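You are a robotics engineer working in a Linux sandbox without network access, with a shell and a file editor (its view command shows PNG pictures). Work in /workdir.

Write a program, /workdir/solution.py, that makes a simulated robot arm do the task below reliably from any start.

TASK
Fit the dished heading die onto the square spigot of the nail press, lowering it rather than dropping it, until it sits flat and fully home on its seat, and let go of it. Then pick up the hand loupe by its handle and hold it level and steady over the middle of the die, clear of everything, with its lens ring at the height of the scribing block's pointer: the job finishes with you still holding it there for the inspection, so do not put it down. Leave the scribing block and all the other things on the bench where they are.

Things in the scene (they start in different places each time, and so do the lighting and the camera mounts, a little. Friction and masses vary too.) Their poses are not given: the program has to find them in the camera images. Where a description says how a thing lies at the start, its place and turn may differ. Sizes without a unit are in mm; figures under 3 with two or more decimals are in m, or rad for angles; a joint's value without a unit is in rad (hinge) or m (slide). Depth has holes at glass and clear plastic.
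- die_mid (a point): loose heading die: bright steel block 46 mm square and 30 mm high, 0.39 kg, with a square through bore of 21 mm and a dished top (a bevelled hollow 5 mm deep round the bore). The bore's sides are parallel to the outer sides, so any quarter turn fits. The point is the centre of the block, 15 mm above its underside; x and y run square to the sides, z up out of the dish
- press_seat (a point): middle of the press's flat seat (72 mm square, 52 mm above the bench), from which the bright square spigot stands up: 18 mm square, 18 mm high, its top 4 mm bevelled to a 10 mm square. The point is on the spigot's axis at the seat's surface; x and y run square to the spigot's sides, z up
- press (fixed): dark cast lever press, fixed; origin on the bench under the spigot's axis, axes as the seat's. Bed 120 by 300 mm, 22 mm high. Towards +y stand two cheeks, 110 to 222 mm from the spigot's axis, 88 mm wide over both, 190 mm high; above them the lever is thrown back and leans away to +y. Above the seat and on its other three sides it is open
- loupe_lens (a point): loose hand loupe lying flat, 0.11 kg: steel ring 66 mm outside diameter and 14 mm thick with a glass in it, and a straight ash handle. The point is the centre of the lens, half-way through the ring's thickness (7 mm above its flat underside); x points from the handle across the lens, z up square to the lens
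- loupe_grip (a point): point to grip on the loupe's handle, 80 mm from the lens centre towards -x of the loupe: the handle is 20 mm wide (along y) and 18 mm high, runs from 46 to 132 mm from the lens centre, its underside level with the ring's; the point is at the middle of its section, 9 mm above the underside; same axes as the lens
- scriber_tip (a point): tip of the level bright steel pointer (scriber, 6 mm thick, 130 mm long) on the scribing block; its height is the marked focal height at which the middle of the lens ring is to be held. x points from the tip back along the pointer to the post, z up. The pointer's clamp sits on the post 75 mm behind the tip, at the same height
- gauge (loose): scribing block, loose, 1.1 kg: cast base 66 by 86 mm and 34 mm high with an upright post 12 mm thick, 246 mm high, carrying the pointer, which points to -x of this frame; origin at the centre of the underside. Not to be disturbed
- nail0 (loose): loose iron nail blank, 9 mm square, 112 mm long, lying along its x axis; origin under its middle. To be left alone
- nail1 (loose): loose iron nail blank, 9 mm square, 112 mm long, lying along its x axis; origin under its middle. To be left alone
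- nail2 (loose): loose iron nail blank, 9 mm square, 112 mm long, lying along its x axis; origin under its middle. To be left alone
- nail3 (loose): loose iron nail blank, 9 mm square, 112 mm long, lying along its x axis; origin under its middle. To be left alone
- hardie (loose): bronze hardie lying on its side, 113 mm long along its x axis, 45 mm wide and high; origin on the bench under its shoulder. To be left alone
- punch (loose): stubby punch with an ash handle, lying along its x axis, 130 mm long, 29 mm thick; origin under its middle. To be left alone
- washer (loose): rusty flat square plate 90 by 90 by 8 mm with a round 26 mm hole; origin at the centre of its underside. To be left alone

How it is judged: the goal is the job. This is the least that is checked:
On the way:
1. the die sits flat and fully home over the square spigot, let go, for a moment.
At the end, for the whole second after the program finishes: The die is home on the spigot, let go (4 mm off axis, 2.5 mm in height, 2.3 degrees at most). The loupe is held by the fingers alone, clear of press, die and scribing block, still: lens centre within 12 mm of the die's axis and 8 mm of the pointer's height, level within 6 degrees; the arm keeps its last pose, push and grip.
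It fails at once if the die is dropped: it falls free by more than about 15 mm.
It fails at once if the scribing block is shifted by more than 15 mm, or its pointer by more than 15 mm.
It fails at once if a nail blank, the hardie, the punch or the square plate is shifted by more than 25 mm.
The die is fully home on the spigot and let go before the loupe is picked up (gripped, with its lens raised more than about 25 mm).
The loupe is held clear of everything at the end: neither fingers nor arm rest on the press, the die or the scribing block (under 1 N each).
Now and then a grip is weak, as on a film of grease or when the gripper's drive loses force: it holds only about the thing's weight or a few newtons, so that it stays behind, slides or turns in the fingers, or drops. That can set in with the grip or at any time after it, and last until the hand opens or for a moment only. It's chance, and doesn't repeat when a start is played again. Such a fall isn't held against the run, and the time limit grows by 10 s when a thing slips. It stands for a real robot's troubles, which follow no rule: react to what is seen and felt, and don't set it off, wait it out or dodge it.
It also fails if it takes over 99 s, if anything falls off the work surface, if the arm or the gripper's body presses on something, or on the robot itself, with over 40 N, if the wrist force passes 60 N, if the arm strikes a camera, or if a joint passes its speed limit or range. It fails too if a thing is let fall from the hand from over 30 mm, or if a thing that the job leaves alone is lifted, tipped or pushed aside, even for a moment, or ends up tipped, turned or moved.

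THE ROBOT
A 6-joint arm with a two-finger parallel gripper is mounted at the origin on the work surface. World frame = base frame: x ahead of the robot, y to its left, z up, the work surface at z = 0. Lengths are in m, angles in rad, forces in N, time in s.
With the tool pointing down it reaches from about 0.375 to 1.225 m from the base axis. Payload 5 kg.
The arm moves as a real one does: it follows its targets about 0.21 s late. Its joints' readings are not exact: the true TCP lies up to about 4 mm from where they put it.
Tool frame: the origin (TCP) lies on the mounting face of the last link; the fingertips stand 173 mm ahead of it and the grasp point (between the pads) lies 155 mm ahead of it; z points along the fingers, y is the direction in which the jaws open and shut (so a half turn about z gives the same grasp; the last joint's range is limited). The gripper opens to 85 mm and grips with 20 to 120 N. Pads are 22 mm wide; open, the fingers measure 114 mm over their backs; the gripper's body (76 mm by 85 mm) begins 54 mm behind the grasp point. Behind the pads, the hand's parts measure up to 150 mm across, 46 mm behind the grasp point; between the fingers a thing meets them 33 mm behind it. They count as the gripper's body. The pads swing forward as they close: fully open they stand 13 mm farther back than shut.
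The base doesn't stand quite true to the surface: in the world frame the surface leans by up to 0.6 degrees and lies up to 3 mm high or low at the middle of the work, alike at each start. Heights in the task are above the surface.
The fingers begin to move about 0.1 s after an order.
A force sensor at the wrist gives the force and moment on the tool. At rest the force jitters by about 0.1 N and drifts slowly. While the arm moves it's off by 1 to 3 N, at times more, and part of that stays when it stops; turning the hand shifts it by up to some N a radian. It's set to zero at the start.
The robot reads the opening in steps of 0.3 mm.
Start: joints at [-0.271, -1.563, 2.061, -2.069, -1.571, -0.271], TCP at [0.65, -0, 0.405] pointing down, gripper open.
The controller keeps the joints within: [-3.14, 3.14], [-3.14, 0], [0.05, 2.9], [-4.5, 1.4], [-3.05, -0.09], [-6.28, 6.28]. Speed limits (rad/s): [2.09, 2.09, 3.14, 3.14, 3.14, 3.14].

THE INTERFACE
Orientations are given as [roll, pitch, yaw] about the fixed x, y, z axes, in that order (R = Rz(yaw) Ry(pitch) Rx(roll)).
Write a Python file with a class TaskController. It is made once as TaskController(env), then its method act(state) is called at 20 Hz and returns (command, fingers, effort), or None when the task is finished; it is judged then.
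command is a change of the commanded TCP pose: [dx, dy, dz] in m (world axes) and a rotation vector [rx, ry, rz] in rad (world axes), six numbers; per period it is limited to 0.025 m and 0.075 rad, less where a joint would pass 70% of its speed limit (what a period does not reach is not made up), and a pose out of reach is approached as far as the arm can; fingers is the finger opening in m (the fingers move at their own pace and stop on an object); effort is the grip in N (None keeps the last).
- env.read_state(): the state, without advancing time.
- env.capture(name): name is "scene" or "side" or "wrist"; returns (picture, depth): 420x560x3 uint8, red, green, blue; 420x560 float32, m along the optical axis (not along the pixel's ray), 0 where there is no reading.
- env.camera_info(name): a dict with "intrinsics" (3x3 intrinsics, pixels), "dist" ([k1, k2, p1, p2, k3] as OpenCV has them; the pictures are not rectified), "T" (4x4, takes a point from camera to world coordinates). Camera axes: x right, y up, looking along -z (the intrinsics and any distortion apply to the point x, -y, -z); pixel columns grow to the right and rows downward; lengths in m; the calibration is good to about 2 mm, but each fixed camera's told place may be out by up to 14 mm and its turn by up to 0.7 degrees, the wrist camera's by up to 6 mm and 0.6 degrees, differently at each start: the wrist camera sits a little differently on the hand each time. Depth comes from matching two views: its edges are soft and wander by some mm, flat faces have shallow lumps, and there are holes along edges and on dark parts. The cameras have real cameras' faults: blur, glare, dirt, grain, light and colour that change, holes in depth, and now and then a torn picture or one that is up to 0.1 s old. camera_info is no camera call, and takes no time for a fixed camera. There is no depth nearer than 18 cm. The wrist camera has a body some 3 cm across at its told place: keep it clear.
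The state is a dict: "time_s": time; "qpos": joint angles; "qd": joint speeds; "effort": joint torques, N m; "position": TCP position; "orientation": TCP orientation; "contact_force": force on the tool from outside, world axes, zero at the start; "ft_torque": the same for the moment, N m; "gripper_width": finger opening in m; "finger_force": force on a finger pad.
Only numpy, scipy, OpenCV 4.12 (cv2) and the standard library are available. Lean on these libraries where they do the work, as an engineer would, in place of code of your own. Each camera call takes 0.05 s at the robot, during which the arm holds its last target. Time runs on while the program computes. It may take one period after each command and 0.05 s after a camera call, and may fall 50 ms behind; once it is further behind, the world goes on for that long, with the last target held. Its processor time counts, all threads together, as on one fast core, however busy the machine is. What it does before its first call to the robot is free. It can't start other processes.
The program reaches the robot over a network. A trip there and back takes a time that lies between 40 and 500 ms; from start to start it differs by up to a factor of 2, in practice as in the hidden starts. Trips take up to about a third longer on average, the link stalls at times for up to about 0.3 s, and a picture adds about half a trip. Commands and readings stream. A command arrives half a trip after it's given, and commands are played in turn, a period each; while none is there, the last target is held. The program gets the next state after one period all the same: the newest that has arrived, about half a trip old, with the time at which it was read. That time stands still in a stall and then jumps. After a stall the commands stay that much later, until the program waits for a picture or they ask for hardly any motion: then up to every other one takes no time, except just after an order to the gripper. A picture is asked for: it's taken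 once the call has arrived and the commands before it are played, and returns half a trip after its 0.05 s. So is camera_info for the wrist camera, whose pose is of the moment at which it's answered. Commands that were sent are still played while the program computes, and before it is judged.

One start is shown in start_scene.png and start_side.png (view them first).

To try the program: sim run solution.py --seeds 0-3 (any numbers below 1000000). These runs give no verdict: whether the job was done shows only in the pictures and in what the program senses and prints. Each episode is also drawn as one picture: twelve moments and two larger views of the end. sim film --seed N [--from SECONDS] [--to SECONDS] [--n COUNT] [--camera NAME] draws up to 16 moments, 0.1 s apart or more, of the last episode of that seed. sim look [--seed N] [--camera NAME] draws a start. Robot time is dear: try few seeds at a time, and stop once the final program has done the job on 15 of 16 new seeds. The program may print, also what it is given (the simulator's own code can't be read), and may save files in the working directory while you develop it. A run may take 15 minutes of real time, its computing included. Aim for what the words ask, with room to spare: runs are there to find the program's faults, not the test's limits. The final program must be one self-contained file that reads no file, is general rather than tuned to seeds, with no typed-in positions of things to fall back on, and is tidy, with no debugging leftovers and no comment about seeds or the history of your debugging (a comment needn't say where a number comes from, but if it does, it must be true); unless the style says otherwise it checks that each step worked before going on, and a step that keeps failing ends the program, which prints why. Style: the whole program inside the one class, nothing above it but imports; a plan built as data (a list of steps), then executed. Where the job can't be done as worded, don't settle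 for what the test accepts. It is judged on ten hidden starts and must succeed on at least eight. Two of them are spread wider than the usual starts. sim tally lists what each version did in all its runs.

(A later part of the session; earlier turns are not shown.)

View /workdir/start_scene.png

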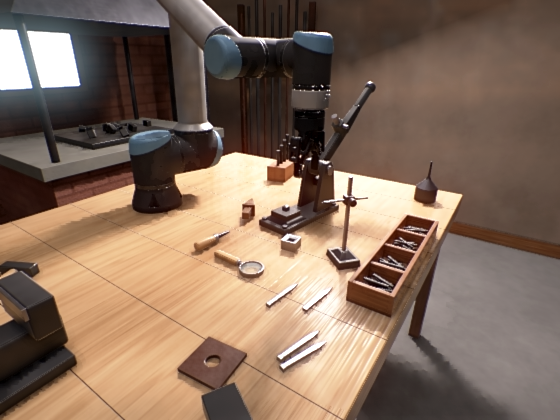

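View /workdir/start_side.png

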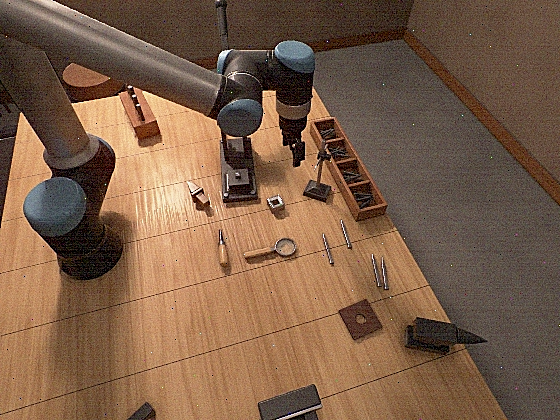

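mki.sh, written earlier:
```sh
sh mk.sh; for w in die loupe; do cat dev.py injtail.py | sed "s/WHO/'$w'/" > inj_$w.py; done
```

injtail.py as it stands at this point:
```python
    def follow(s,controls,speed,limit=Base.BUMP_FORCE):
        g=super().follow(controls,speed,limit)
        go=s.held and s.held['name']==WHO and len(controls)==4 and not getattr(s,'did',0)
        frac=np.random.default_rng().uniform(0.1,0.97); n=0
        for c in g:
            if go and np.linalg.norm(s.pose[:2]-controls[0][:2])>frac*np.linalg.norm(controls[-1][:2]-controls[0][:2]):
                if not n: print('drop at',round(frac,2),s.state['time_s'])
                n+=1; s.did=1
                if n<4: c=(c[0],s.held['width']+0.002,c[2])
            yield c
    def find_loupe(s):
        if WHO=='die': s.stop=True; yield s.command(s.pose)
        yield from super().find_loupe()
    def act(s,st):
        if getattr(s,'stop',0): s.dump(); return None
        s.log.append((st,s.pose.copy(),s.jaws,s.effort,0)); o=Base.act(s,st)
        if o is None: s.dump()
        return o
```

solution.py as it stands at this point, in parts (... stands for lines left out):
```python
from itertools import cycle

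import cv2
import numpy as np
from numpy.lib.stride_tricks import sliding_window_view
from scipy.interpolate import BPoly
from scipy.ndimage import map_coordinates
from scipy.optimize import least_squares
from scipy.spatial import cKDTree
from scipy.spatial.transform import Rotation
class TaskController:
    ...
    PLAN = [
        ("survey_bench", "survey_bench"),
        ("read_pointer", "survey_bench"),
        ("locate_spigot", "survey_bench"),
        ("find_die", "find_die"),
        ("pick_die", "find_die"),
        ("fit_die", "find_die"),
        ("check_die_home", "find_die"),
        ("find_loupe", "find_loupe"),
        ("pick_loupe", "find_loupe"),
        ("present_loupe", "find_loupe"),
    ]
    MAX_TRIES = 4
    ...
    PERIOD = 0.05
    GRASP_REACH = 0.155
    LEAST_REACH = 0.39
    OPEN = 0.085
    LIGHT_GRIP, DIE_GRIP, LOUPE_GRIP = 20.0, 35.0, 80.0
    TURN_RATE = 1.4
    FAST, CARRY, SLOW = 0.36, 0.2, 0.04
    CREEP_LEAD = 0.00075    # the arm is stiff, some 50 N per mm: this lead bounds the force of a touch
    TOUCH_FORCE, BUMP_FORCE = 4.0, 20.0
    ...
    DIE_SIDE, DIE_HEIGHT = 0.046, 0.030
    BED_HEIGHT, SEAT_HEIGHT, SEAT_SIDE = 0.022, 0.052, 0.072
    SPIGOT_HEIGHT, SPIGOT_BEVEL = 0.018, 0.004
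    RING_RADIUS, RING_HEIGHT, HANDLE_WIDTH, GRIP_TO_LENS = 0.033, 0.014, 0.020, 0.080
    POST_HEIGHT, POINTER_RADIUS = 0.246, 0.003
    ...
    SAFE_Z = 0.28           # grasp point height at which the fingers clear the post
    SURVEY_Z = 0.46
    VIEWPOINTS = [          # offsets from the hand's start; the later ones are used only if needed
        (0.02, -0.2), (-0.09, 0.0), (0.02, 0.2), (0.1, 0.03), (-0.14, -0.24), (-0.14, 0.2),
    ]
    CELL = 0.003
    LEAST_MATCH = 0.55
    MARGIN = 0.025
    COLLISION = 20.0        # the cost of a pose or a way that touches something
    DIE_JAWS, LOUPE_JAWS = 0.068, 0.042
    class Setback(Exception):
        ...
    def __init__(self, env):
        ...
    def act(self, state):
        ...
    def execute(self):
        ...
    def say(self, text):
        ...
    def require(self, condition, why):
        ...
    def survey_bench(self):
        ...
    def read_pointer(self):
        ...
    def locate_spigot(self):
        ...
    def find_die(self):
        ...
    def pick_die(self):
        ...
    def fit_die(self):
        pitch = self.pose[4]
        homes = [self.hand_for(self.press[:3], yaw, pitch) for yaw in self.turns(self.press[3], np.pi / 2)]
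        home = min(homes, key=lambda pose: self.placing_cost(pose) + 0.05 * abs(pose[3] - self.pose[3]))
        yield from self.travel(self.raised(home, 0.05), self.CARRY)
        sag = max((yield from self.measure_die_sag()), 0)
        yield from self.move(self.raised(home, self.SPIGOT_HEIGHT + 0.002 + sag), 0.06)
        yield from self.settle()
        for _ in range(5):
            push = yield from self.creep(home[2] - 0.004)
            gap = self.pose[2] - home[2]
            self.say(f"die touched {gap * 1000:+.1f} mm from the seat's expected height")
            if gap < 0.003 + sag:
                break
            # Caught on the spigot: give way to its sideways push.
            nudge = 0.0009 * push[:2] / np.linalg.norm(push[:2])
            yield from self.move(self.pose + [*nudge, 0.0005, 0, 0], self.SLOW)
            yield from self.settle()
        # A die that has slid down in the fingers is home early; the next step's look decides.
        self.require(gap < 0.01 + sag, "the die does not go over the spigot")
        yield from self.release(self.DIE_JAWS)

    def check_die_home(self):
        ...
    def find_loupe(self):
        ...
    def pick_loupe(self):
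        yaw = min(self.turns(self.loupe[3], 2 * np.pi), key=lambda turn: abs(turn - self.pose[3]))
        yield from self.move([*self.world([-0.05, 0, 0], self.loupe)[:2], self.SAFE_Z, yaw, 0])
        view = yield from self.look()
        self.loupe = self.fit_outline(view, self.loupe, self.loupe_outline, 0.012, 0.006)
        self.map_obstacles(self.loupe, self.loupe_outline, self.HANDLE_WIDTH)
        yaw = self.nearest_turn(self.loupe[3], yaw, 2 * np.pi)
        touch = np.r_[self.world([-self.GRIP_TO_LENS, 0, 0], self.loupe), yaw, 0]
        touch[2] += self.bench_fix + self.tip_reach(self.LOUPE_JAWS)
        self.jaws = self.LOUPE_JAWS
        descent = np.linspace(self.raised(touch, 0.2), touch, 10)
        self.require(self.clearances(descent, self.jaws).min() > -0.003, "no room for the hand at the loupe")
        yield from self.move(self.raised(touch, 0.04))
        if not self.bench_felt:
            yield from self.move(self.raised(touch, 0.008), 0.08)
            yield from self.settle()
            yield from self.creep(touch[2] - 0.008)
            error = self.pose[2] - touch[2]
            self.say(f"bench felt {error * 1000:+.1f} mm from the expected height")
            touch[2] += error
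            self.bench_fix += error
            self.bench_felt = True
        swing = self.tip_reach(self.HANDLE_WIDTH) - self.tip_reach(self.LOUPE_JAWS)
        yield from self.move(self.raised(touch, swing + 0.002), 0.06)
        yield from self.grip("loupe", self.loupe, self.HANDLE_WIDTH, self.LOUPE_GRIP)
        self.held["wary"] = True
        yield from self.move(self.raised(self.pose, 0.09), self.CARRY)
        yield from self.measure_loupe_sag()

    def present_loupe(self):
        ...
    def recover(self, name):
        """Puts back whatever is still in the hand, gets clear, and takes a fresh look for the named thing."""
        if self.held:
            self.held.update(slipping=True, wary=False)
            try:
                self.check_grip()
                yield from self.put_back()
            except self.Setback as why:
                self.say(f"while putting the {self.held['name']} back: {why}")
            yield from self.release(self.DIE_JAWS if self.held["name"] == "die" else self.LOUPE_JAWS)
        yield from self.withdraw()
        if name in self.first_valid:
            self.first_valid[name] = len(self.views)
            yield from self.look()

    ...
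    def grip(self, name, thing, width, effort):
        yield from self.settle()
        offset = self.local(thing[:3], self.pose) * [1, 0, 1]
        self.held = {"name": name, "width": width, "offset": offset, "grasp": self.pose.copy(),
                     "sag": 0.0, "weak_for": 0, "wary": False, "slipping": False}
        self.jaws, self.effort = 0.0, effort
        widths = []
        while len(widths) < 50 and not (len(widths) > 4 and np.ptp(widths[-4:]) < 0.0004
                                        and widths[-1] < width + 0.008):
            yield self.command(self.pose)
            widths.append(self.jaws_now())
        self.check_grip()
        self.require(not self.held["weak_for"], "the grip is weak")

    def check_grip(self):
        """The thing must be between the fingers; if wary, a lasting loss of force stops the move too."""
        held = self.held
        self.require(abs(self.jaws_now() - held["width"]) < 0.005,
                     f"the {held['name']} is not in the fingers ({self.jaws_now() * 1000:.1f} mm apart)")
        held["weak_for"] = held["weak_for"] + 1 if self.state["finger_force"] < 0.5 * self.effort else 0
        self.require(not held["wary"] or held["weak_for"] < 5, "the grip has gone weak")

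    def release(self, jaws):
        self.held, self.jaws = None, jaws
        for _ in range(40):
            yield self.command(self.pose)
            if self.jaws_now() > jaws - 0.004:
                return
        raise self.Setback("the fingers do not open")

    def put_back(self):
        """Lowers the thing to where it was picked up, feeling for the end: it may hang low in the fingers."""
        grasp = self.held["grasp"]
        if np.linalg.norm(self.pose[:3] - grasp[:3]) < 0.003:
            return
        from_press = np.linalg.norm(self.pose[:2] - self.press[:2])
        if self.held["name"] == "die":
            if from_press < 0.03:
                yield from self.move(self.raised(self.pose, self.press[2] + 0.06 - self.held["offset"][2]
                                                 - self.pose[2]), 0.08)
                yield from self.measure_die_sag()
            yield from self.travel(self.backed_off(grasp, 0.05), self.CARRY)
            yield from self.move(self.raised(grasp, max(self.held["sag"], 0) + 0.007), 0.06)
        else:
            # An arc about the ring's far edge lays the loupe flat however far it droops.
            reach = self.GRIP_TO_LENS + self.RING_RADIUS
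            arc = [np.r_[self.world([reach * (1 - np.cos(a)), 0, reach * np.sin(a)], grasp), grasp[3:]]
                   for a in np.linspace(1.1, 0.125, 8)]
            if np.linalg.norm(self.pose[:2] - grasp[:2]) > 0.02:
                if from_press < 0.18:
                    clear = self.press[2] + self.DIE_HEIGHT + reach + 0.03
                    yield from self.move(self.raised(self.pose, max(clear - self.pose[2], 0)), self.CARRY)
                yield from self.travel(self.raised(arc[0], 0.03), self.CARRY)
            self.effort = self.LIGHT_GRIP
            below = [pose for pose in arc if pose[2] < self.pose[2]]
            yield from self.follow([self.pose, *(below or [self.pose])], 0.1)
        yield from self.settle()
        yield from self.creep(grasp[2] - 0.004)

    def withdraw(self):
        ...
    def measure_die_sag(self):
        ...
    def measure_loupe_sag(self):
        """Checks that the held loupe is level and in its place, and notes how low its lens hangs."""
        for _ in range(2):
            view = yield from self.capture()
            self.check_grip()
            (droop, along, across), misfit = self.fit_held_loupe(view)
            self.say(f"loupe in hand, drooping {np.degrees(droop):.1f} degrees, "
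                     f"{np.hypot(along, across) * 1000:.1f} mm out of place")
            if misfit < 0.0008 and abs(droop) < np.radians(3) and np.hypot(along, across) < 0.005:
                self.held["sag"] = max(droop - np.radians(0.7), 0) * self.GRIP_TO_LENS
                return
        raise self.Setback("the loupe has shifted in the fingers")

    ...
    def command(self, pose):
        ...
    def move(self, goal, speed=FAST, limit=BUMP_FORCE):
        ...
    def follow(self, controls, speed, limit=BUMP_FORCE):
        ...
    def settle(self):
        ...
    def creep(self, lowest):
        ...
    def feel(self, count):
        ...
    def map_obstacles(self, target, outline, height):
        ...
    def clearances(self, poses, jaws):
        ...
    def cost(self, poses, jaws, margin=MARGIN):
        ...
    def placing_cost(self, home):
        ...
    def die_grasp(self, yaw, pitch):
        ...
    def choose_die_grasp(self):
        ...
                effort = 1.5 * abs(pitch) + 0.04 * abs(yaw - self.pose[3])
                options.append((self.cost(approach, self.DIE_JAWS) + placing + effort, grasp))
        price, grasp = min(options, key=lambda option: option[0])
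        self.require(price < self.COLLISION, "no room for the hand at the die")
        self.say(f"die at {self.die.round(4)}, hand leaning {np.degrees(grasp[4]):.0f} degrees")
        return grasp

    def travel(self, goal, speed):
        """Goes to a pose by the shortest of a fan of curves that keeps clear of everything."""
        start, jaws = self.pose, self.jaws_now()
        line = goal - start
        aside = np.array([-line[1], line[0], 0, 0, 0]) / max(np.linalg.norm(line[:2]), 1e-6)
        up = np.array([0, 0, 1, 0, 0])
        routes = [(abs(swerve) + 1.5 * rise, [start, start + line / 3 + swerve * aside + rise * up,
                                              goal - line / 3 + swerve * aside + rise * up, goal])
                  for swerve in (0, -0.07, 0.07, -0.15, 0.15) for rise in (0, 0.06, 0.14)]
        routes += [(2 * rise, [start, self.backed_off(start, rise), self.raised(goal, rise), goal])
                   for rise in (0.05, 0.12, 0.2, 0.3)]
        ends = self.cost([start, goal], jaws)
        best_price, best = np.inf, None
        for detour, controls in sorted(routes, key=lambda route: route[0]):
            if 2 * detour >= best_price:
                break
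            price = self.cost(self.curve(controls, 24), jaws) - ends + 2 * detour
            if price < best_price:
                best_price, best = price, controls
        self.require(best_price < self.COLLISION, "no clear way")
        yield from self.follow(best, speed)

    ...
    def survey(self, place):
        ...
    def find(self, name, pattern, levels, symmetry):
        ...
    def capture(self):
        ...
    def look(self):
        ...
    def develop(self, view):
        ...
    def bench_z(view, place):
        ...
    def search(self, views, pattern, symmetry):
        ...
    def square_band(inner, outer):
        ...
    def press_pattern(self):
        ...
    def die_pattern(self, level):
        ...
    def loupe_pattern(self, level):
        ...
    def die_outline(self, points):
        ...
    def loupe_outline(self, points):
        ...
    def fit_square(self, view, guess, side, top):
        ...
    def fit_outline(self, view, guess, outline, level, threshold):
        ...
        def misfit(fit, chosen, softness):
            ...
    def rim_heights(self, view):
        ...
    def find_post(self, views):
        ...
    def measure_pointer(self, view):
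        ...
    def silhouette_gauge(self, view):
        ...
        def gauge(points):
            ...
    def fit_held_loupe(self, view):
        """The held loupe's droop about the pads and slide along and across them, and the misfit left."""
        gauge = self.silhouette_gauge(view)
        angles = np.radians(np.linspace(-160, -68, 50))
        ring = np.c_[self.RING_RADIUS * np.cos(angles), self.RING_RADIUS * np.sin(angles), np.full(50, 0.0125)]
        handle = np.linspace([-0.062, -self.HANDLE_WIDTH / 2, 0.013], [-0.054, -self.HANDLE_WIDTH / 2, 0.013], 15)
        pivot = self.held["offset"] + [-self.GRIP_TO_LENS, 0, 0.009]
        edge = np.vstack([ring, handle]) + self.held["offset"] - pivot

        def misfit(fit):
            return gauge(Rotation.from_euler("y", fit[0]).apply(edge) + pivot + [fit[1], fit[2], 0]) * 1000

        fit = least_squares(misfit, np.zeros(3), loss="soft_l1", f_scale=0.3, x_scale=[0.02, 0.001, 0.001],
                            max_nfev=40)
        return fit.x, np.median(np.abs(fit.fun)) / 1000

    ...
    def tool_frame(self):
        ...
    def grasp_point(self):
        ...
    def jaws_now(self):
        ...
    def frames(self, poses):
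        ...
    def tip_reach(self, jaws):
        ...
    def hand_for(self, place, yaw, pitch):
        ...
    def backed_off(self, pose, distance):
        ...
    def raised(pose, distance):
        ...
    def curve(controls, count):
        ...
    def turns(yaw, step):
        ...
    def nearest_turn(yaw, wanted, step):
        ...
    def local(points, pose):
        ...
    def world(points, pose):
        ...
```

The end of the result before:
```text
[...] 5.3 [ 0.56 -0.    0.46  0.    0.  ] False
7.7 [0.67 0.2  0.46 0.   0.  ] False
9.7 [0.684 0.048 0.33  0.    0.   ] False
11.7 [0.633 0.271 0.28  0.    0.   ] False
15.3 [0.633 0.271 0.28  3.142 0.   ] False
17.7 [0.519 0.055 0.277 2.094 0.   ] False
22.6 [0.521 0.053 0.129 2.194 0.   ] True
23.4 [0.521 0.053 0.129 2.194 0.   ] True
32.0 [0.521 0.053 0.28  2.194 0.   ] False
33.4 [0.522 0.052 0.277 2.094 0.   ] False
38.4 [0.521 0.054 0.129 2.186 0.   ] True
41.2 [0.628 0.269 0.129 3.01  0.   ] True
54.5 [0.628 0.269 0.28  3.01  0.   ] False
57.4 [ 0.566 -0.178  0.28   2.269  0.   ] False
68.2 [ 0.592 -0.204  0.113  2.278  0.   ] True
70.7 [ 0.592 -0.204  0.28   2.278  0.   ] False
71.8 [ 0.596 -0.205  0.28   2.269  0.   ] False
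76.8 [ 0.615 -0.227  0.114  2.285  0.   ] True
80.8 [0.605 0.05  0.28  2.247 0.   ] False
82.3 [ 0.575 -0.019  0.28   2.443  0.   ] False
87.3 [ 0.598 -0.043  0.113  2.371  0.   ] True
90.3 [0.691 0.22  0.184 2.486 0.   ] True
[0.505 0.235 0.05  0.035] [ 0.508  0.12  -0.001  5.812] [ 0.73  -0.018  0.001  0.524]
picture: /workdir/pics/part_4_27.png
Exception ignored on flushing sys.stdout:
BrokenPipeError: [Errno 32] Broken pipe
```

```bash
cd /workdir; python3 - <<'E'
exec(open('ed.py').read())
between("        yaw = self.nearest_turn(self.loupe[3], yaw, 2 * np.pi)","        yield from self.move(self.raised(touch, 0.04))",'''        touch, self.jaws = self.choose_loupe_grasp(self.nearest_turn(self.loupe[3], yaw, 2 * np.pi))
''')
rep("self.tip_reach(self.HANDLE_WIDTH) - self.tip_reach(self.LOUPE_JAWS)","self.tip_reach(self.HANDLE_WIDTH) - self.tip_reach(self.jaws)")
rep('''    def travel(self, goal, speed):''','''    def choose_loupe_grasp(self, yaw):
        """The hand astride the handle with its fingertips on the bench, and its opening.

        If the grip point is hemmed in, it grips nearer the handle's end or opens less.
        """
        options = []
        for back, jaws in product((0, 0.012, 0.024), (self.LOUPE_JAWS, 0.03)):
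            touch = np.r_[self.world([-self.GRIP_TO_LENS - back, 0, 0], self.loupe), yaw, 0]
            touch[2] += self.bench_fix + self.tip_reach(jaws)
            descent = [self.raised(touch, height) for height in np.geomspace(0.002, 0.2, 14)]
            options.append((self.cost(descent, jaws, 0.008) + 30 * back + 10 * (self.LOUPE_JAWS - jaws), touch, jaws))
        price, touch, jaws = min(options, key=lambda option: option[0])
        self.require(price < self.COLLISION, "no room for the hand at the loupe")
        return touch, jaws

    def travel(self, goal, speed):''')
rep("import cycle","import cycle, product")
rep("        self.held = {\"name\": name, \"width\": width, \"offset\": offset, \"grasp\": self.pose.copy(),\n","        self.held = {\"name\": name, \"width\": width, \"offset\": offset, \"grasp\": self.pose.copy(), \"jaws\": self.jaws,\n")
rep('''self.release(self.DIE_JAWS if self.held["name"] == "die" else self.LOUPE_JAWS)''',"self.release()")
rep("self.release(self.DIE_JAWS)","self.release()")
rep('''    def release(self, jaws):
        self.held, self.jaws = None, jaws''','''    def release(self):
        self.jaws, self.held = self.held["jaws"], None''')
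rep("self.jaws_now() > jaws - 0.004","self.jaws_now() > self.jaws - 0.003")
rep("reach = self.GRIP_TO_LENS + self.RING_RADIUS",'reach = self.held["offset"][0] + self.RING_RADIUS')
rep("0) * self.GRIP_TO_LENS",'0) * self.held["offset"][0]')
between("        angles = np.radians(np.linspace(-160","        def misfit(fit):\n            return gauge",'''        lens = self.held["offset"]
        pivot = np.array([0, 0, lens[2] + 0.009])
        angles = np.radians(np.linspace(-160, -68, 50))
        ring = lens + np.c_[self.RING_RADIUS * np.cos(angles), self.RING_RADIUS * np.sin(angles), np.full(50, 0.0125)]
        ring = ring[ring[:, 0] < self.mount[0, 3] + 0.013]      # the rest is out of the picture
        handle = pivot + np.linspace([0.018, -self.HANDLE_WIDTH / 2, 0.004], [0.026, -self.HANDLE_WIDTH / 2, 0.004], 15)
        edge = np.vstack([ring, handle]) - pivot

''')
save()
E
cat solution.py; awk 'length>120' solution.py; sh mki.sh; sed -i 's/frac=np.random.default_rng().uniform(0.1,0.97)/frac=0.77/' inj_loupe.py; sed 's/product((0, 0.012, 0.024), (self.LOUPE_JAWS, 0.03))/product((0.024,), (0.03,))/' dev.py > inj_far.py; sim run inj_loupe.py --seeds 30 | grep -v -E "spigot at|pointer|die ";  sim run inj_far.py --seeds 33-34 | grep -v -E "spigot at|pointer|die "
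```

```text
from itertools import cycle, product

import cv2
import numpy as np
from numpy.lib.stride_tricks import sliding_window_view
from scipy.interpolate import BPoly
from scipy.ndimage import map_coordinates
from scipy.optimize import least_squares
from scipy.spatial import cKDTree
from scipy.spatial.transform import Rotation


class TaskController:
    """Fits the die on the press's spigot, then holds the loupe over it at the pointer's height.

    Everything is found in the wrist camera's depth pictures.
    A hand pose is [x, y, z, yaw, pitch] of the grasp point; the camera is on the hand's +x side.
    A thing's pose is [x, y, z, yaw], with z at its underside (for the press: at its seat).
    A "height" is measured from the bench. Steps and motions are generators of commands.
    """

    # The plan: (step, step to resume from after a setback). A step may return a later step to skip to.
    PLAN = [
        ("survey_bench", "survey_bench"),
        ("read_pointer", "survey_bench"),
        ("locate_spigot", "survey_bench"),
        ("find_die", "find_die"),
        ("pick_die", "find_die"),
        ("fit_die", "find_die"),
        ("check_die_home", "find_die"),
        ("find_loupe", "find_loupe"),
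        ("pick_loupe", "find_loupe"),
        ("present_loupe", "find_loupe"),
    ]
    MAX_TRIES = 4

    # The robot.
    PERIOD = 0.05
    GRASP_REACH = 0.155
    LEAST_REACH = 0.39
    OPEN = 0.085
    LIGHT_GRIP, DIE_GRIP, LOUPE_GRIP = 20.0, 35.0, 80.0
    TURN_RATE = 1.4
    FAST, CARRY, SLOW = 0.36, 0.2, 0.04
    CREEP_LEAD = 0.00075    # the arm is stiff, some 50 N per mm: this lead bounds the force of a touch
    TOUCH_FORCE, BUMP_FORCE = 4.0, 20.0

    # The things.
    DIE_SIDE, DIE_HEIGHT = 0.046, 0.030
    BED_HEIGHT, SEAT_HEIGHT, SEAT_SIDE = 0.022, 0.052, 0.072
    SPIGOT_HEIGHT, SPIGOT_BEVEL = 0.018, 0.004
    RING_RADIUS, RING_HEIGHT, HANDLE_WIDTH, GRIP_TO_LENS = 0.033, 0.014, 0.020, 0.080
    POST_HEIGHT, POINTER_RADIUS = 0.246, 0.003

    # Looking and planning.
    SAFE_Z = 0.28           # grasp point height at which the fingers clear the post
    SURVEY_Z = 0.46
    VIEWPOINTS = [          # offsets from the hand's start; the later ones are used only if needed
        (0.02, -0.2), (-0.09, 0.0), (0.02, 0.2), (0.1, 0.03), (-0.14, -0.24), (-0.14, 0.2),
    ]
    CELL = 0.003
    LEAST_MATCH = 0.55
    MARGIN = 0.025
    COLLISION = 20.0        # the cost of a pose or a way that touches something
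    DIE_JAWS, LOUPE_JAWS = 0.068, 0.042

    class Setback(Exception):
        """A step did not work."""

    def __init__(self, env):
        self.env = env
        self.state = env.read_state()
        self.sent = self.tool_frame()
        self.pose = np.r_[(self.sent @ [0, 0, self.GRASP_REACH, 1])[:3], self.state["orientation"][2], 0.0]
        self.start = self.pose.copy()
        self.jaws, self.effort = self.OPEN, self.LIGHT_GRIP

        info = env.camera_info("wrist")
        self.intrinsics, self.distortion = np.array(info["intrinsics"]), np.array(info["dist"], float)
        self.mount = np.linalg.inv(self.sent) @ info["T"]
        self.rays, self.depth_scale = None, 1.0

        self.views = []
        self.first_valid = {"die": 0, "loupe": 0}   # per thing, the first view taken since it last moved
        self.viewpoints = cycle(self.VIEWPOINTS)
        self.bench_fix = 0.0    # bench z for the fingers less bench z for the camera
        self.bench_felt = False
        self.press = self.gauge = self.die = self.loupe = None
        self.pointer_height = None
        self.obstacles, self.tree = np.empty((0, 3)), None
        self.held = None
        self.die_misfitted = False
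        self.script = self.execute()

    def act(self, state):
        self.state = state
        return next(self.script, None)

    def execute(self):
        names = [name for name, _ in self.PLAN]
        setbacks = dict.fromkeys(names, 0)
        index = 0
        while index < len(self.PLAN):
            name, resume = self.PLAN[index]
            try:
                skip_to = yield from getattr(self, name)()
                index = names.index(skip_to) if skip_to else index + 1
            except self.Setback as why:
                setbacks[name] += 1
                self.say(f"{name} failed: {why}")
                try:
                    yield from self.recover(resume.removeprefix("find_"))
                except self.Setback as worse:
                    self.say(f"giving up: could not recover: {worse}")
                    return
                if setbacks[name] >= self.MAX_TRIES:
                    self.say(f"giving up: {name} keeps failing: {why}")
                    return
                index = names.index(resume)
        self.say("done: holding the loupe over the die")

    def say(self, text):
        print(f"[{self.state['time_s']:5.1f} s] {text}")

    def require(self, condition, why):
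        if not condition:
            raise self.Setback(why)

    # ------------------------------------------------------------------ steps

    def survey_bench(self):
        for _ in range(3):
            yield from self.survey(self.start[:2] + next(self.viewpoints))
        self.press = self.search(self.views, self.press_pattern(), 2 * np.pi)
        self.require(self.press is not None, "no press in sight")
        self.press[2] += self.SEAT_HEIGHT
        self.gauge = self.find_post(self.views)

    def read_pointer(self):
        yield from self.move([self.gauge[0] - 0.03, self.gauge[1] - 0.015, self.SAFE_Z + 0.05, 0, 0])
        view = yield from self.look()
        # The post's known height calibrates the depth scale.
        from_post = self.local(view["points"], self.find_post([view]))
        top = view["height"][(np.hypot(from_post[..., 0], from_post[..., 1]) < 0.004)
                             & (view["height"] > self.POST_HEIGHT - 0.015)]
        if len(top) > 20:
            self.depth_scale *= np.clip(self.POST_HEIGHT / np.median(top), 0.99, 1.01)
            self.develop(view)
        self.gauge, self.pointer_height = self.measure_pointer(view)
        self.say(f"pointer {self.pointer_height * 1000:.1f} mm above the bench")

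    def locate_spigot(self):
        """Two looks half a turn apart: the camera's mounting errors cancel, and are measured."""
        pair = []
        for yaw in (0.0, np.pi):
            yield from self.move([*self.press[:2], self.SAFE_Z, yaw, 0])
            pair.append((yield from self.look()))
        normals = [np.r_[-view["plane"][:2], 1.0] for view in pair]
        to_tool = pair[0]["tool"][:3, :3].T
        tilt = to_tool @ np.cross(normals[0], normals[1]) / 2
        self.require(np.linalg.norm(tilt) < 0.03, "the two looks disagree on the bench's slope")
        self.mount[:3, :3] = Rotation.from_rotvec(tilt).as_matrix() @ self.mount[:3, :3]
        for view in pair:
            self.develop(view)
        first, second = (self.fit_square(view, self.press, self.SEAT_SIDE, self.SEAT_HEIGHT) for view in pair)
        shift = np.r_[second[:2] - first[:2], 0] / 2
        self.require(np.linalg.norm(shift) < 0.014 and abs(second[3] - first[3]) < 0.08,
                     "the two looks disagree on the seat")
        self.mount[:3, 3] += to_tool @ shift
        for view in self.views:
            self.develop(view)
        self.press = (first + second) / 2
        self.press[2] += self.SEAT_HEIGHT
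        self.gauge = np.r_[self.find_post(self.views)[:3], self.gauge[3]]
        # The camera's bench and the nominal one are about equally doubtful.
        self.bench_fix = -self.bench_z(pair[0], self.start) / 2
        self.say(f"spigot at {self.press.round(4)}")

    def find_die(self):
        levels = (0.0, self.SEAT_HEIGHT, self.BED_HEIGHT, self.SEAT_HEIGHT + self.SPIGOT_HEIGHT)
        self.die = yield from self.find("die", self.die_pattern, levels, np.pi / 2)
        if np.linalg.norm(self.die[:3] - self.press[:3]) < 0.008 and not self.die_misfitted:
            return "check_die_home"

    def pick_die(self):
        self.map_obstacles(self.die, self.die_outline, self.DIE_HEIGHT)
        grasp = self.choose_die_grasp()
        yield from self.travel(self.backed_off(grasp, self.SAFE_Z - 0.03), self.FAST)
        view = yield from self.look()
        level = self.die[2] - self.bench_z(view, self.die)
        self.die = self.fit_square(view, self.die, self.DIE_SIDE, level + self.DIE_HEIGHT)
        self.die[2] += level
        self.die_misfitted = False
        self.map_obstacles(self.die, self.die_outline, self.DIE_HEIGHT)
        grasp = self.die_grasp(self.nearest_turn(self.die[3], grasp[3], np.pi / 2), grasp[4])
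        self.jaws = self.DIE_JAWS
        yield from self.move(self.backed_off(grasp, 0.05))
        yield from self.move(grasp, 0.1)
        yield from self.grip("die", self.die, self.DIE_SIDE, self.DIE_GRIP)
        lift = max(self.press[2] + 0.05 - self.die[2], 0.04)
        yield from self.move(self.backed_off(grasp, lift / np.cos(grasp[4])), self.CARRY)
        sag = yield from self.measure_die_sag()
        if sag > 0.003:
            yield from self.feel(6)
            later = yield from self.measure_die_sag()
            self.require(later - sag < 0.001, "the die is sliding in the fingers")
        self.require(-0.006 < sag < 0.01, "the die has shifted in the fingers")
        self.require(not self.held["weak_for"], "the grip has gone weak")

    def fit_die(self):
        pitch = self.pose[4]
        homes = [self.hand_for(self.press[:3], yaw, pitch) for yaw in self.turns(self.press[3], np.pi / 2)]
        home = min(homes, key=lambda pose: self.placing_cost(pose) + 0.05 * abs(pose[3] - self.pose[3]))
        yield from self.travel(self.raised(home, 0.05), self.CARRY)
        sag = max((yield from self.measure_die_sag()), 0)
        yield from self.move(self.raised(home, self.SPIGOT_HEIGHT + 0.002 + sag), 0.06)
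        yield from self.settle()
        for _ in range(5):
            push = yield from self.creep(home[2] - 0.004)
            gap = self.pose[2] - home[2]
            self.say(f"die touched {gap * 1000:+.1f} mm from the seat's expected height")
            if gap < 0.003 + sag:
                break
            # Caught on the spigot: give way to its sideways push.
            nudge = 0.0009 * push[:2] / np.linalg.norm(push[:2])
            yield from self.move(self.pose + [*nudge, 0.0005, 0, 0], self.SLOW)
            yield from self.settle()
        # A die that has slid down in the fingers is home early; the next step's look decides.
        self.require(gap < 0.01 + sag, "the die does not go over the spigot")
        yield from self.release()

    def check_die_home(self):
        yield from self.withdraw()
        if np.linalg.norm(self.pose[:2] - self.press[:2]) > 0.02 + 0.25 * abs(self.pose[4]):
            yield from self.move([*self.press[:2], self.SAFE_Z, self.pose[3], 0])
        view = yield from self.look()
        self.die_misfitted = True
        self.die = self.fit_square(view, self.press, self.DIE_SIDE, self.SEAT_HEIGHT + self.DIE_HEIGHT)
        self.die[2] += self.SEAT_HEIGHT
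        off_axis = np.linalg.norm(self.die[:2] - self.press[:2])
        rim = self.rim_heights(view) - self.SEAT_HEIGHT - self.DIE_HEIGHT
        self.say(f"die {off_axis * 1000:.1f} mm off the axis, rim {(rim * 1000).round(1)} mm from home")
        self.require(off_axis < 0.005 and np.abs(rim).max() < 0.003, "the die is not home")
        self.die_misfitted = False

    def find_loupe(self):
        self.loupe = yield from self.find("loupe", self.loupe_pattern, (0.0,), 2 * np.pi)

    def pick_loupe(self):
        yaw = min(self.turns(self.loupe[3], 2 * np.pi), key=lambda turn: abs(turn - self.pose[3]))
        yield from self.move([*self.world([-0.05, 0, 0], self.loupe)[:2], self.SAFE_Z, yaw, 0])
        view = yield from self.look()
        self.loupe = self.fit_outline(view, self.loupe, self.loupe_outline, 0.012, 0.006)
        self.map_obstacles(self.loupe, self.loupe_outline, self.HANDLE_WIDTH)
        touch, self.jaws = self.choose_loupe_grasp(self.nearest_turn(self.loupe[3], yaw, 2 * np.pi))
        yield from self.move(self.raised(touch, 0.04))
        if not self.bench_felt:
            yield from self.move(self.raised(touch, 0.008), 0.08)
            yield from self.settle()
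            yield from self.creep(touch[2] - 0.008)
            error = self.pose[2] - touch[2]
            self.say(f"bench felt {error * 1000:+.1f} mm from the expected height")
            touch[2] += error
            self.bench_fix += error
            self.bench_felt = True
        swing = self.tip_reach(self.HANDLE_WIDTH) - self.tip_reach(self.jaws)
        yield from self.move(self.raised(touch, swing + 0.002), 0.06)
        yield from self.grip("loupe", self.loupe, self.HANDLE_WIDTH, self.LOUPE_GRIP)
        self.held["wary"] = True
        yield from self.move(self.raised(self.pose, 0.09), self.CARRY)
        yield from self.measure_loupe_sag()

    def present_loupe(self):
        lens_z = self.press[2] - self.SEAT_HEIGHT + self.pointer_height
        target = [*self.press[:2], lens_z - self.RING_HEIGHT / 2 + self.held["sag"]]
        poses = [self.hand_for(target, yaw, 0.0) for yaw in self.turns(self.press[3], np.pi / 12)]
        hold = min(poses, key=lambda pose: self.cost([pose], self.jaws_now(), 2 * self.MARGIN)
                   + 0.05 * abs(pose[3] - self.pose[3]))
        self.require(self.clearances([hold], self.jaws_now()).min() > 0, "no room to hold the loupe")
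        yield from self.travel(hold, self.CARRY)
        sag = self.held["sag"]
        yield from self.measure_loupe_sag()
        self.require(abs(self.held["sag"] - sag) < 0.002, "the loupe has sunk in the fingers")
        self.require(not self.held["weak_for"], "the grip has gone weak")

    def recover(self, name):
        """Puts back whatever is still in the hand, gets clear, and takes a fresh look for the named thing."""
        if self.held:
            self.held.update(slipping=True, wary=False)
            try:
                self.check_grip()
                yield from self.put_back()
            except self.Setback as why:
                self.say(f"while putting the {self.held['name']} back: {why}")
            yield from self.release()
        yield from self.withdraw()
        if name in self.first_valid:
            self.first_valid[name] = len(self.views)
            yield from self.look()

    # --------------------------------------------------------------- handling

    def grip(self, name, thing, width, effort):
        yield from self.settle()
        offset = self.local(thing[:3], self.pose) * [1, 0, 1]
        self.held = {"name": name, "width": width, "offset": offset, "grasp": self.pose.copy(), "jaws": self.jaws,
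                     "sag": 0.0, "weak_for": 0, "wary": False, "slipping": False}
        self.jaws, self.effort = 0.0, effort
        widths = []
        while len(widths) < 50 and not (len(widths) > 4 and np.ptp(widths[-4:]) < 0.0004
                                        and widths[-1] < width + 0.008):
< truncated lines 312-655 >
... / self.CELL))
        cells = np.floor((places - corner) / self.CELL).astype(int)
        inside = (cells >= 0).all(axis=1) & (cells < shape).all(axis=1)
        index = np.ravel_multi_index(cells[inside].T, shape)
        count = np.bincount(index, minlength=shape[0] * shape[1]).reshape(shape)
        relief = np.bincount(index, heights[inside], count.size).reshape(shape) / np.maximum(count, 1)

        reach, bands = pattern
        half = int(reach / self.CELL)
        x, y = np.mgrid[-half:half + 1, -half:half + 1] * self.CELL
        votes = [np.float32(np.where(count, -1, 1) if low is None
                            else np.where((relief > low) & (relief < high), 1, -1) * (count > 0))
                 for _, low, high in bands]
        yaws = np.arange(0, symmetry - 0.01, np.pi / 18)
        turned = [(x * np.cos(yaw) + y * np.sin(yaw), y * np.cos(yaw) - x * np.sin(yaw)) for yaw in yaws]
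        kernels = np.float32([[region(u, v) for u, v in turned] for region, _, _ in bands])
        kernels /= kernels.sum(axis=(2, 3), keepdims=True) * len(bands)

        # Shortlist places with the pattern averaged over all turns, then try every turn there.
        rough = sum(cv2.filter2D(vote, -1, kernel.mean(axis=0), borderType=cv2.BORDER_CONSTANT)
                    for vote, kernel in zip(votes, kernels))
        peaks = np.where(rough == cv2.dilate(rough, np.ones((7, 7))), rough, -1)
        chosen = np.zeros(shape, np.uint8)
        chosen.flat[np.argsort(-peaks, axis=None)[:20]] = 1
        rows, columns = np.nonzero(cv2.dilate(chosen, np.ones((5, 5))))
        scores = sum(np.tensordot(sliding_window_view(np.pad(vote, half), x.shape)[rows, columns], kernel,
                                  axes=([1, 2], [1, 2])) for vote, kernel in zip(votes, kernels))
        spot, turn = np.unravel_index(scores.argmax(), scores.shape)
        if scores[spot, turn] < self.LEAST_MATCH:
            return None
        place = corner + (np.array([rows[spot], columns[spot]]) + 0.5) * self.CELL
        return np.r_[place, np.mean([self.bench_z(view, place) for view in views]), yaws[turn]]

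    @staticmethod
    def square_band(inner, outer):
        return lambda u, v: (np.maximum(abs(u), abs(v)) >= inner) & (np.maximum(abs(u), abs(v)) <= outer)

    def press_pattern(self):
        return 0.13, [
            (self.square_band(0.012, 0.033), 0.045, 0.059),
            (lambda u, v: (abs(u) < 0.055) & (v > 0.045) & (v < 0.1), 0.016, 0.03),
            (lambda u, v: (abs(u) > 0.066) & (abs(u) < 0.078) & (v > -0.06) & (v < 0.1), -0.008, 0.008),
            (lambda u, v: (abs(u) < 0.055) & (v > -0.1) & (v < -0.082), -0.008, 0.008),
        ]

    def die_pattern(self, level):
        top = level + self.DIE_HEIGHT
        return 0.05, [
            (self.square_band(0.013, 0.021), top - 0.008, top + 0.005),
            (self.square_band(0.013, 0.021), top - 0.008, top + 0.005),
            (self.square_band(0.027, 0.034), -0.008, top - 0.015),
            (self.square_band(0.0, 0.006), -0.008, top - 0.008),
        ]

    def loupe_pattern(self, level):
        return 0.14, [
            (lambda u, v: np.hypot(u, v) < 0.022, None, None),
            (lambda u, v: (np.hypot(u, v) > 0.027) & (np.hypot(u, v) < 0.032), level + 0.004, level + 0.02),
            (lambda u, v: (abs(v) < 0.007) & (u > -0.128) & (u < -0.05), level + 0.011, level + 0.024),
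            (lambda u, v: np.abs(self.loupe_outline(np.dstack([u, v])) - 0.01) < 0.004, -0.008, level + 0.006),
        ]

    def die_outline(self, points):
        return np.abs(points[:, :2]).max(axis=1) - self.DIE_SIDE / 2

    def loupe_outline(self, points):
        """Signed distance from the loupe's outline, seen from above."""
        u, v = points[..., 0], points[..., 1]
        handle = np.maximum(abs(u + 0.089) - 0.043, abs(v) - self.HANDLE_WIDTH / 2)
        neck = np.maximum(abs(u + 0.04) - 0.01, abs(v) - 0.005)
        return np.minimum(np.hypot(u, v) - self.RING_RADIUS, np.minimum(handle, neck))

    def fit_square(self, view, guess, side, top):
        return self.fit_outline(view, guess, lambda points: np.abs(points[:, :2]).max(axis=1) - side / 2,
                                top - 0.004, top - 0.009)

    def fit_outline(self, view, guess, outline, level, threshold):
        """Fits an outline to the pixels higher than a threshold, cast onto a level above the bench."""
        near = (np.abs(view["points"][..., 0] - guess[0]) < 0.15) & (np.abs(view["points"][..., 1] - guess[1]) < 0.15)
        near &= view["height"] < level + 0.03
        points, heights = view["points"][near], view["height"][near]
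        eye_height = view["eye"][2] - self.bench_z(view, view["eye"])
        points = view["eye"] + (points - view["eye"]) * ((eye_height - level) / (eye_height - heights))[:, None]
        above = np.clip((heights - threshold) / 0.004, -1, 1)

        def misfit(fit, chosen, softness):
            distance = outline(self.local(points[chosen], [fit[0], fit[1], 0, fit[2]]))
            return np.tanh(-distance / softness) - above[chosen]

        fit = guess[[0, 1, 3]]
        for band, softness, stride in ((0.012, 0.004, 5), (0.005, 0.0012, 2)):
            distance = outline(self.local(points, [fit[0], fit[1], 0, fit[2]]))
            chosen = np.flatnonzero(np.abs(distance) < band)[::stride]
            self.require(len(chosen) > 150, "too little of the outline is in the picture")
            fit = least_squares(misfit, fit, args=(chosen, softness), loss="soft_l1", f_scale=0.5,
                                x_scale=[0.001, 0.001, 0.03], xtol=1e-5, max_nfev=25).x
        self.require(np.mean(np.abs(misfit(fit, chosen, softness)) > 1) < 0.2
                     and np.linalg.norm(fit[:2] - guess[:2]) < 0.025, "the outline does not fit")
        return np.array([fit[0], fit[1], self.bench_z(view, fit), fit[2]])

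    def rim_heights(self, view):
        """The height of each of the four sides of the die's top."""
        points = self.local(view["points"][view["solid"]], self.die)
        heights = view["height"][view["solid"]]
        rim = []
        for out, along in (points[:, :2].T, -points[:, :2].T, points[:, 1::-1].T, -points[:, 1::-1].T):
            side = heights[(out > 0.014) & (out < 0.023) & (abs(along) < 0.018) & (abs(points[:, 2] - 0.035) < 0.03)]
            if len(side) > 20:
                rim.append(np.percentile(side, 80))
        self.require(len(rim) >= 3, "the die's rim is not in the picture")
        return np.array(rim)

    def find_post(self, views):
        """The scribing block's post: the densest patch of its height over a base, other than the lever."""
        tops = np.vstack([view["points"][np.abs(view["height"] - self.POST_HEIGHT) < 0.008] for view in views])
        bases = np.vstack([view["points"][np.abs(view["height"] - 0.027) < 0.01][::4] for view in views])
        on_press = self.local(tops, self.press)
        tops = tops[(abs(on_press[:, 0]) > 0.06) | (on_press[:, 1] < 0.1)]
        tops = tops[cKDTree(bases[:, :2]).query(tops[:, :2])[0] < 0.035]
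        self.require(len(tops) > 20, "no scribing block in sight")
        tree = cKDTree(tops[:, :2])
        densest = tops[tree.query_ball_point(tops[:, :2], 0.008, return_length=True).argmax()]
        place = tops[tree.query_ball_point(densest[:2], 0.012)].mean(axis=0)
        return np.r_[place[:2], self.bench_z(views[-1], place), 0.0]

    def measure_pointer(self, view):
        """Returns the scribing block's pose and the height of its pointer's axis."""
        post = self.find_post([view])
        aloft = view["solid"] & (view["height"] > 0.09) & (view["height"] < self.POST_HEIGHT)
        points, heights = view["points"][aloft], view["height"][aloft]
        best = []
        for yaw in np.radians(np.arange(0, 360, 2)):
            u, v, _ = self.local(points, [*post[:3], yaw]).T
            shaft = (abs(v) < 0.004) & (abs(u) > 0.025) & (u > -0.075) & (u < 0.052)
            best.append((np.sum(shaft & (abs(u) > 0.04)) + 2 * np.sum(shaft & (u < -0.058)), yaw,
                         heights[shaft & (abs(u) < 0.052)]))
        _, post[3], shaft = max(best, key=lambda option: option[0])
        self.require(len(shaft) > 40, "no pointer in sight")
        ridge = shaft[np.abs(shaft - np.percentile(shaft, 75)) < 0.004]
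        self.require(len(ridge) > 0.4 * len(shaft), "the pointer's height is unclear")
        return post, np.percentile(ridge, 70) - self.POINTER_RADIUS

    def silhouette_gauge(self, view):
        """A function giving how far points, in the hand's level axes, lie outside the held thing's silhouette.

        The held thing is too near for depth, so it shows as a hole. Only the hole's upper and
        right edges are true: its left edge is widened by the stereo shadow.
        """
        hole = cv2.morphologyEx(np.uint8(view["depth"] == 0), cv2.MORPH_OPEN, np.ones((11, 11)))
        outside = cv2.distanceTransform(1 - hole, cv2.DIST_L2, 5) - cv2.distanceTransform(hole, cv2.DIST_L2, 5)
        to_camera = np.linalg.inv(self.frames([[0, 0, 0, 0, self.pose[4]]])[0] @ self.mount)

        def gauge(points):
            seen = (points @ to_camera[:3, :3].T + to_camera[:3, 3]) * [1, -1, -1]
            pixels = cv2.projectPoints(seen, np.zeros(3), np.zeros(3), self.intrinsics, self.distortion)[0][:, 0]
            gaps = map_coordinates(outside, pixels.T[::-1], order=1, mode="nearest", output=float)
            return gaps * seen[:, 2] / self.intrinsics[0, 0]
        return gauge

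    def fit_held_loupe(self, view):
        """The held loupe's droop about the pads and slide along and across them, and the misfit left."""
        gauge = self.silhouette_gauge(view)
        lens = self.held["offset"]
        pivot = np.array([0, 0, lens[2] + 0.009])
        angles = np.radians(np.linspace(-160, -68, 50))
        ring = lens + np.c_[self.RING_RADIUS * np.cos(angles), self.RING_RADIUS * np.sin(angles), np.full(50, 0.0125)]
        ring = ring[ring[:, 0] < self.mount[0, 3] + 0.013]      # the rest is out of the picture
        handle = pivot + np.linspace([0.018, -self.HANDLE_WIDTH / 2, 0.004], [0.026, -self.HANDLE_WIDTH / 2, 0.004], 15)
        edge = np.vstack([ring, handle]) - pivot

        def misfit(fit):
            return gauge(Rotation.from_euler("y", fit[0]).apply(edge) + pivot + [fit[1], fit[2], 0]) * 1000

        fit = least_squares(misfit, np.zeros(3), loss="soft_l1", f_scale=0.3, x_scale=[0.02, 0.001, 0.001],
                            max_nfev=40)
        return fit.x, np.median(np.abs(fit.fun)) / 1000

    # --------------------------------------------------------------- geometry

    def tool_frame(self):
        frame = np.eye(4)
        frame[:3, :3] = Rotation.from_euler("xyz", self.state["orientation"]).as_matrix()
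        frame[:3, 3] = self.state["position"]
        return frame

    def grasp_point(self):
        return (self.tool_frame() @ [0, 0, self.GRASP_REACH, 1])[:3]

    def jaws_now(self):
        return self.state["gripper_width"]

    def frames(self, poses):
        """The tool frames of hand poses."""
        poses = np.asarray(poses)
        frames = np.tile(np.eye(4), (len(poses), 1, 1))
        angles = np.c_[np.full(len(poses), np.pi), poses[:, 4], poses[:, 3]]
        frames[:, :3, :3] = Rotation.from_euler("xyz", angles).as_matrix()
        frames[:, :3, 3] = poses[:, :3] - self.GRASP_REACH * frames[:, :3, 2]
        return frames

    def tip_reach(self, jaws):
        """How far the fingertips stand ahead of the grasp point; they swing back as they open."""
        return 0.018 - 0.013 * (jaws / self.OPEN) ** 2.7

    def hand_for(self, place, yaw, pitch):
        """The hand pose that brings the held thing to a place."""
        return np.r_[self.world(-self.held["offset"], [*place, yaw]), yaw, pitch]

    def backed_off(self, pose, distance):
        return np.r_[pose[:3] - distance * self.frames([pose])[0, :3, 2], pose[3:]]

    @staticmethod
    def raised(pose, distance):
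        return pose + np.array([0, 0, distance, 0, 0])

    @staticmethod
    def curve(controls, count):
        return BPoly(np.array(controls, float)[:, None], [0, 1])(np.linspace(0, 1, count))

    @staticmethod
    def turns(yaw, step):
        """All yaws a whole number of steps from this one that the last joint reaches with ease."""
        yaws = yaw % step + step * np.arange(-24, 25)
        return yaws[np.abs(yaws) < 4.7]

    @staticmethod
    def nearest_turn(yaw, wanted, step):
        return yaw + step * np.round((wanted - yaw) / step)

    @staticmethod
    def local(points, pose):
        cos, sin = np.cos(pose[3]), np.sin(pose[3])
        return (np.asarray(points) - pose[:3]) @ np.array([[cos, -sin, 0], [sin, cos, 0], [0, 0, 1]])

    @staticmethod
    def world(points, pose):
        cos, sin = np.cos(pose[3]), np.sin(pose[3])
        return np.asarray(points) @ np.array([[cos, sin, 0], [-sin, cos, 0], [0, 0, 1]]) + pose[:3]
seed 30: ran (101.31 s, 0.65 s of it while the program computed)
  peaks (forces smoothed over 0.04 s; joint_speed as a share of its limit): {'wrist_N': 34.1, 'joint_speed': 0.44}
  printed:
    id 589404
    [ 50.9 s] bench felt +1.3 mm from the expected height
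    [ 54.1 s] loupe in hand, drooping -0.0 degrees, 0.6 mm out of place
    drop at 0.77 56.25
    [ 56.9 s] present_loupe failed: the loupe is not in the fingers (7.4 mm apart)
    [ 56.9 s] while putting the loupe back: the loupe is not in the fingers (7.4 mm apart)
    [ 63.9 s] pick_loupe failed: the grip has gone weak
    [ 79.7 s] pick_loupe failed: the hand ran into something
    [ 97.8 s] loupe in hand, drooping -0.3 degrees, 0.7 mm out of place
    [ 99.9 s] loupe in hand, drooping -0.4 degrees, 0.7 mm out of place
    [ 99.9 s] done: holding the loupe over the die
seed 30 drawn, picture: /workdir/pics/film_45_30.png
1 run
seed 33: ran (77.46 s, 0.47 s of it while the program computed)
  peaks (forces smoothed over 0.04 s; joint_speed as a share of its limit): {'wrist_N': 20.72, 'joint_speed': 0.44}
  printed:
    id 437074
    [ 50.4 s] bench felt +3.6 mm from the expected height
    [ 52.0 s] pick_loupe failed: the grip has gone weak
    [ 71.5 s] loupe in hand, drooping -0.0 degrees, 0.2 mm out of place
    [ 75.3 s] loupe in hand, drooping 0.1 degrees, 0.2 mm out of place
    [ 75.3 s] done: holding the loupe over the die
seed 34: ran (61.81 s, 0.48 s of it while the program computed)
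  peaks (forces smoothed over 0.04 s; joint_speed as a share of its limit): {'wrist_N': 21.28, 'joint_speed': 0.44}
  printed:
    id 585815
    [ 52.2 s] bench felt +0.1 mm from the expected height
    [ 55.3 s] loupe in hand, drooping -0.7 degrees, 0.3 mm out of place
    [ 59.7 s] loupe in hand, drooping -0.6 degrees, 0.3 mm out of place
    [ 59.7 s] done: holding the loupe over the die
seed 33 drawn, picture: /workdir/pics/film_47_33.png
seed 34 drawn, picture: /workdir/pics/film_47_34.png
2 run
```

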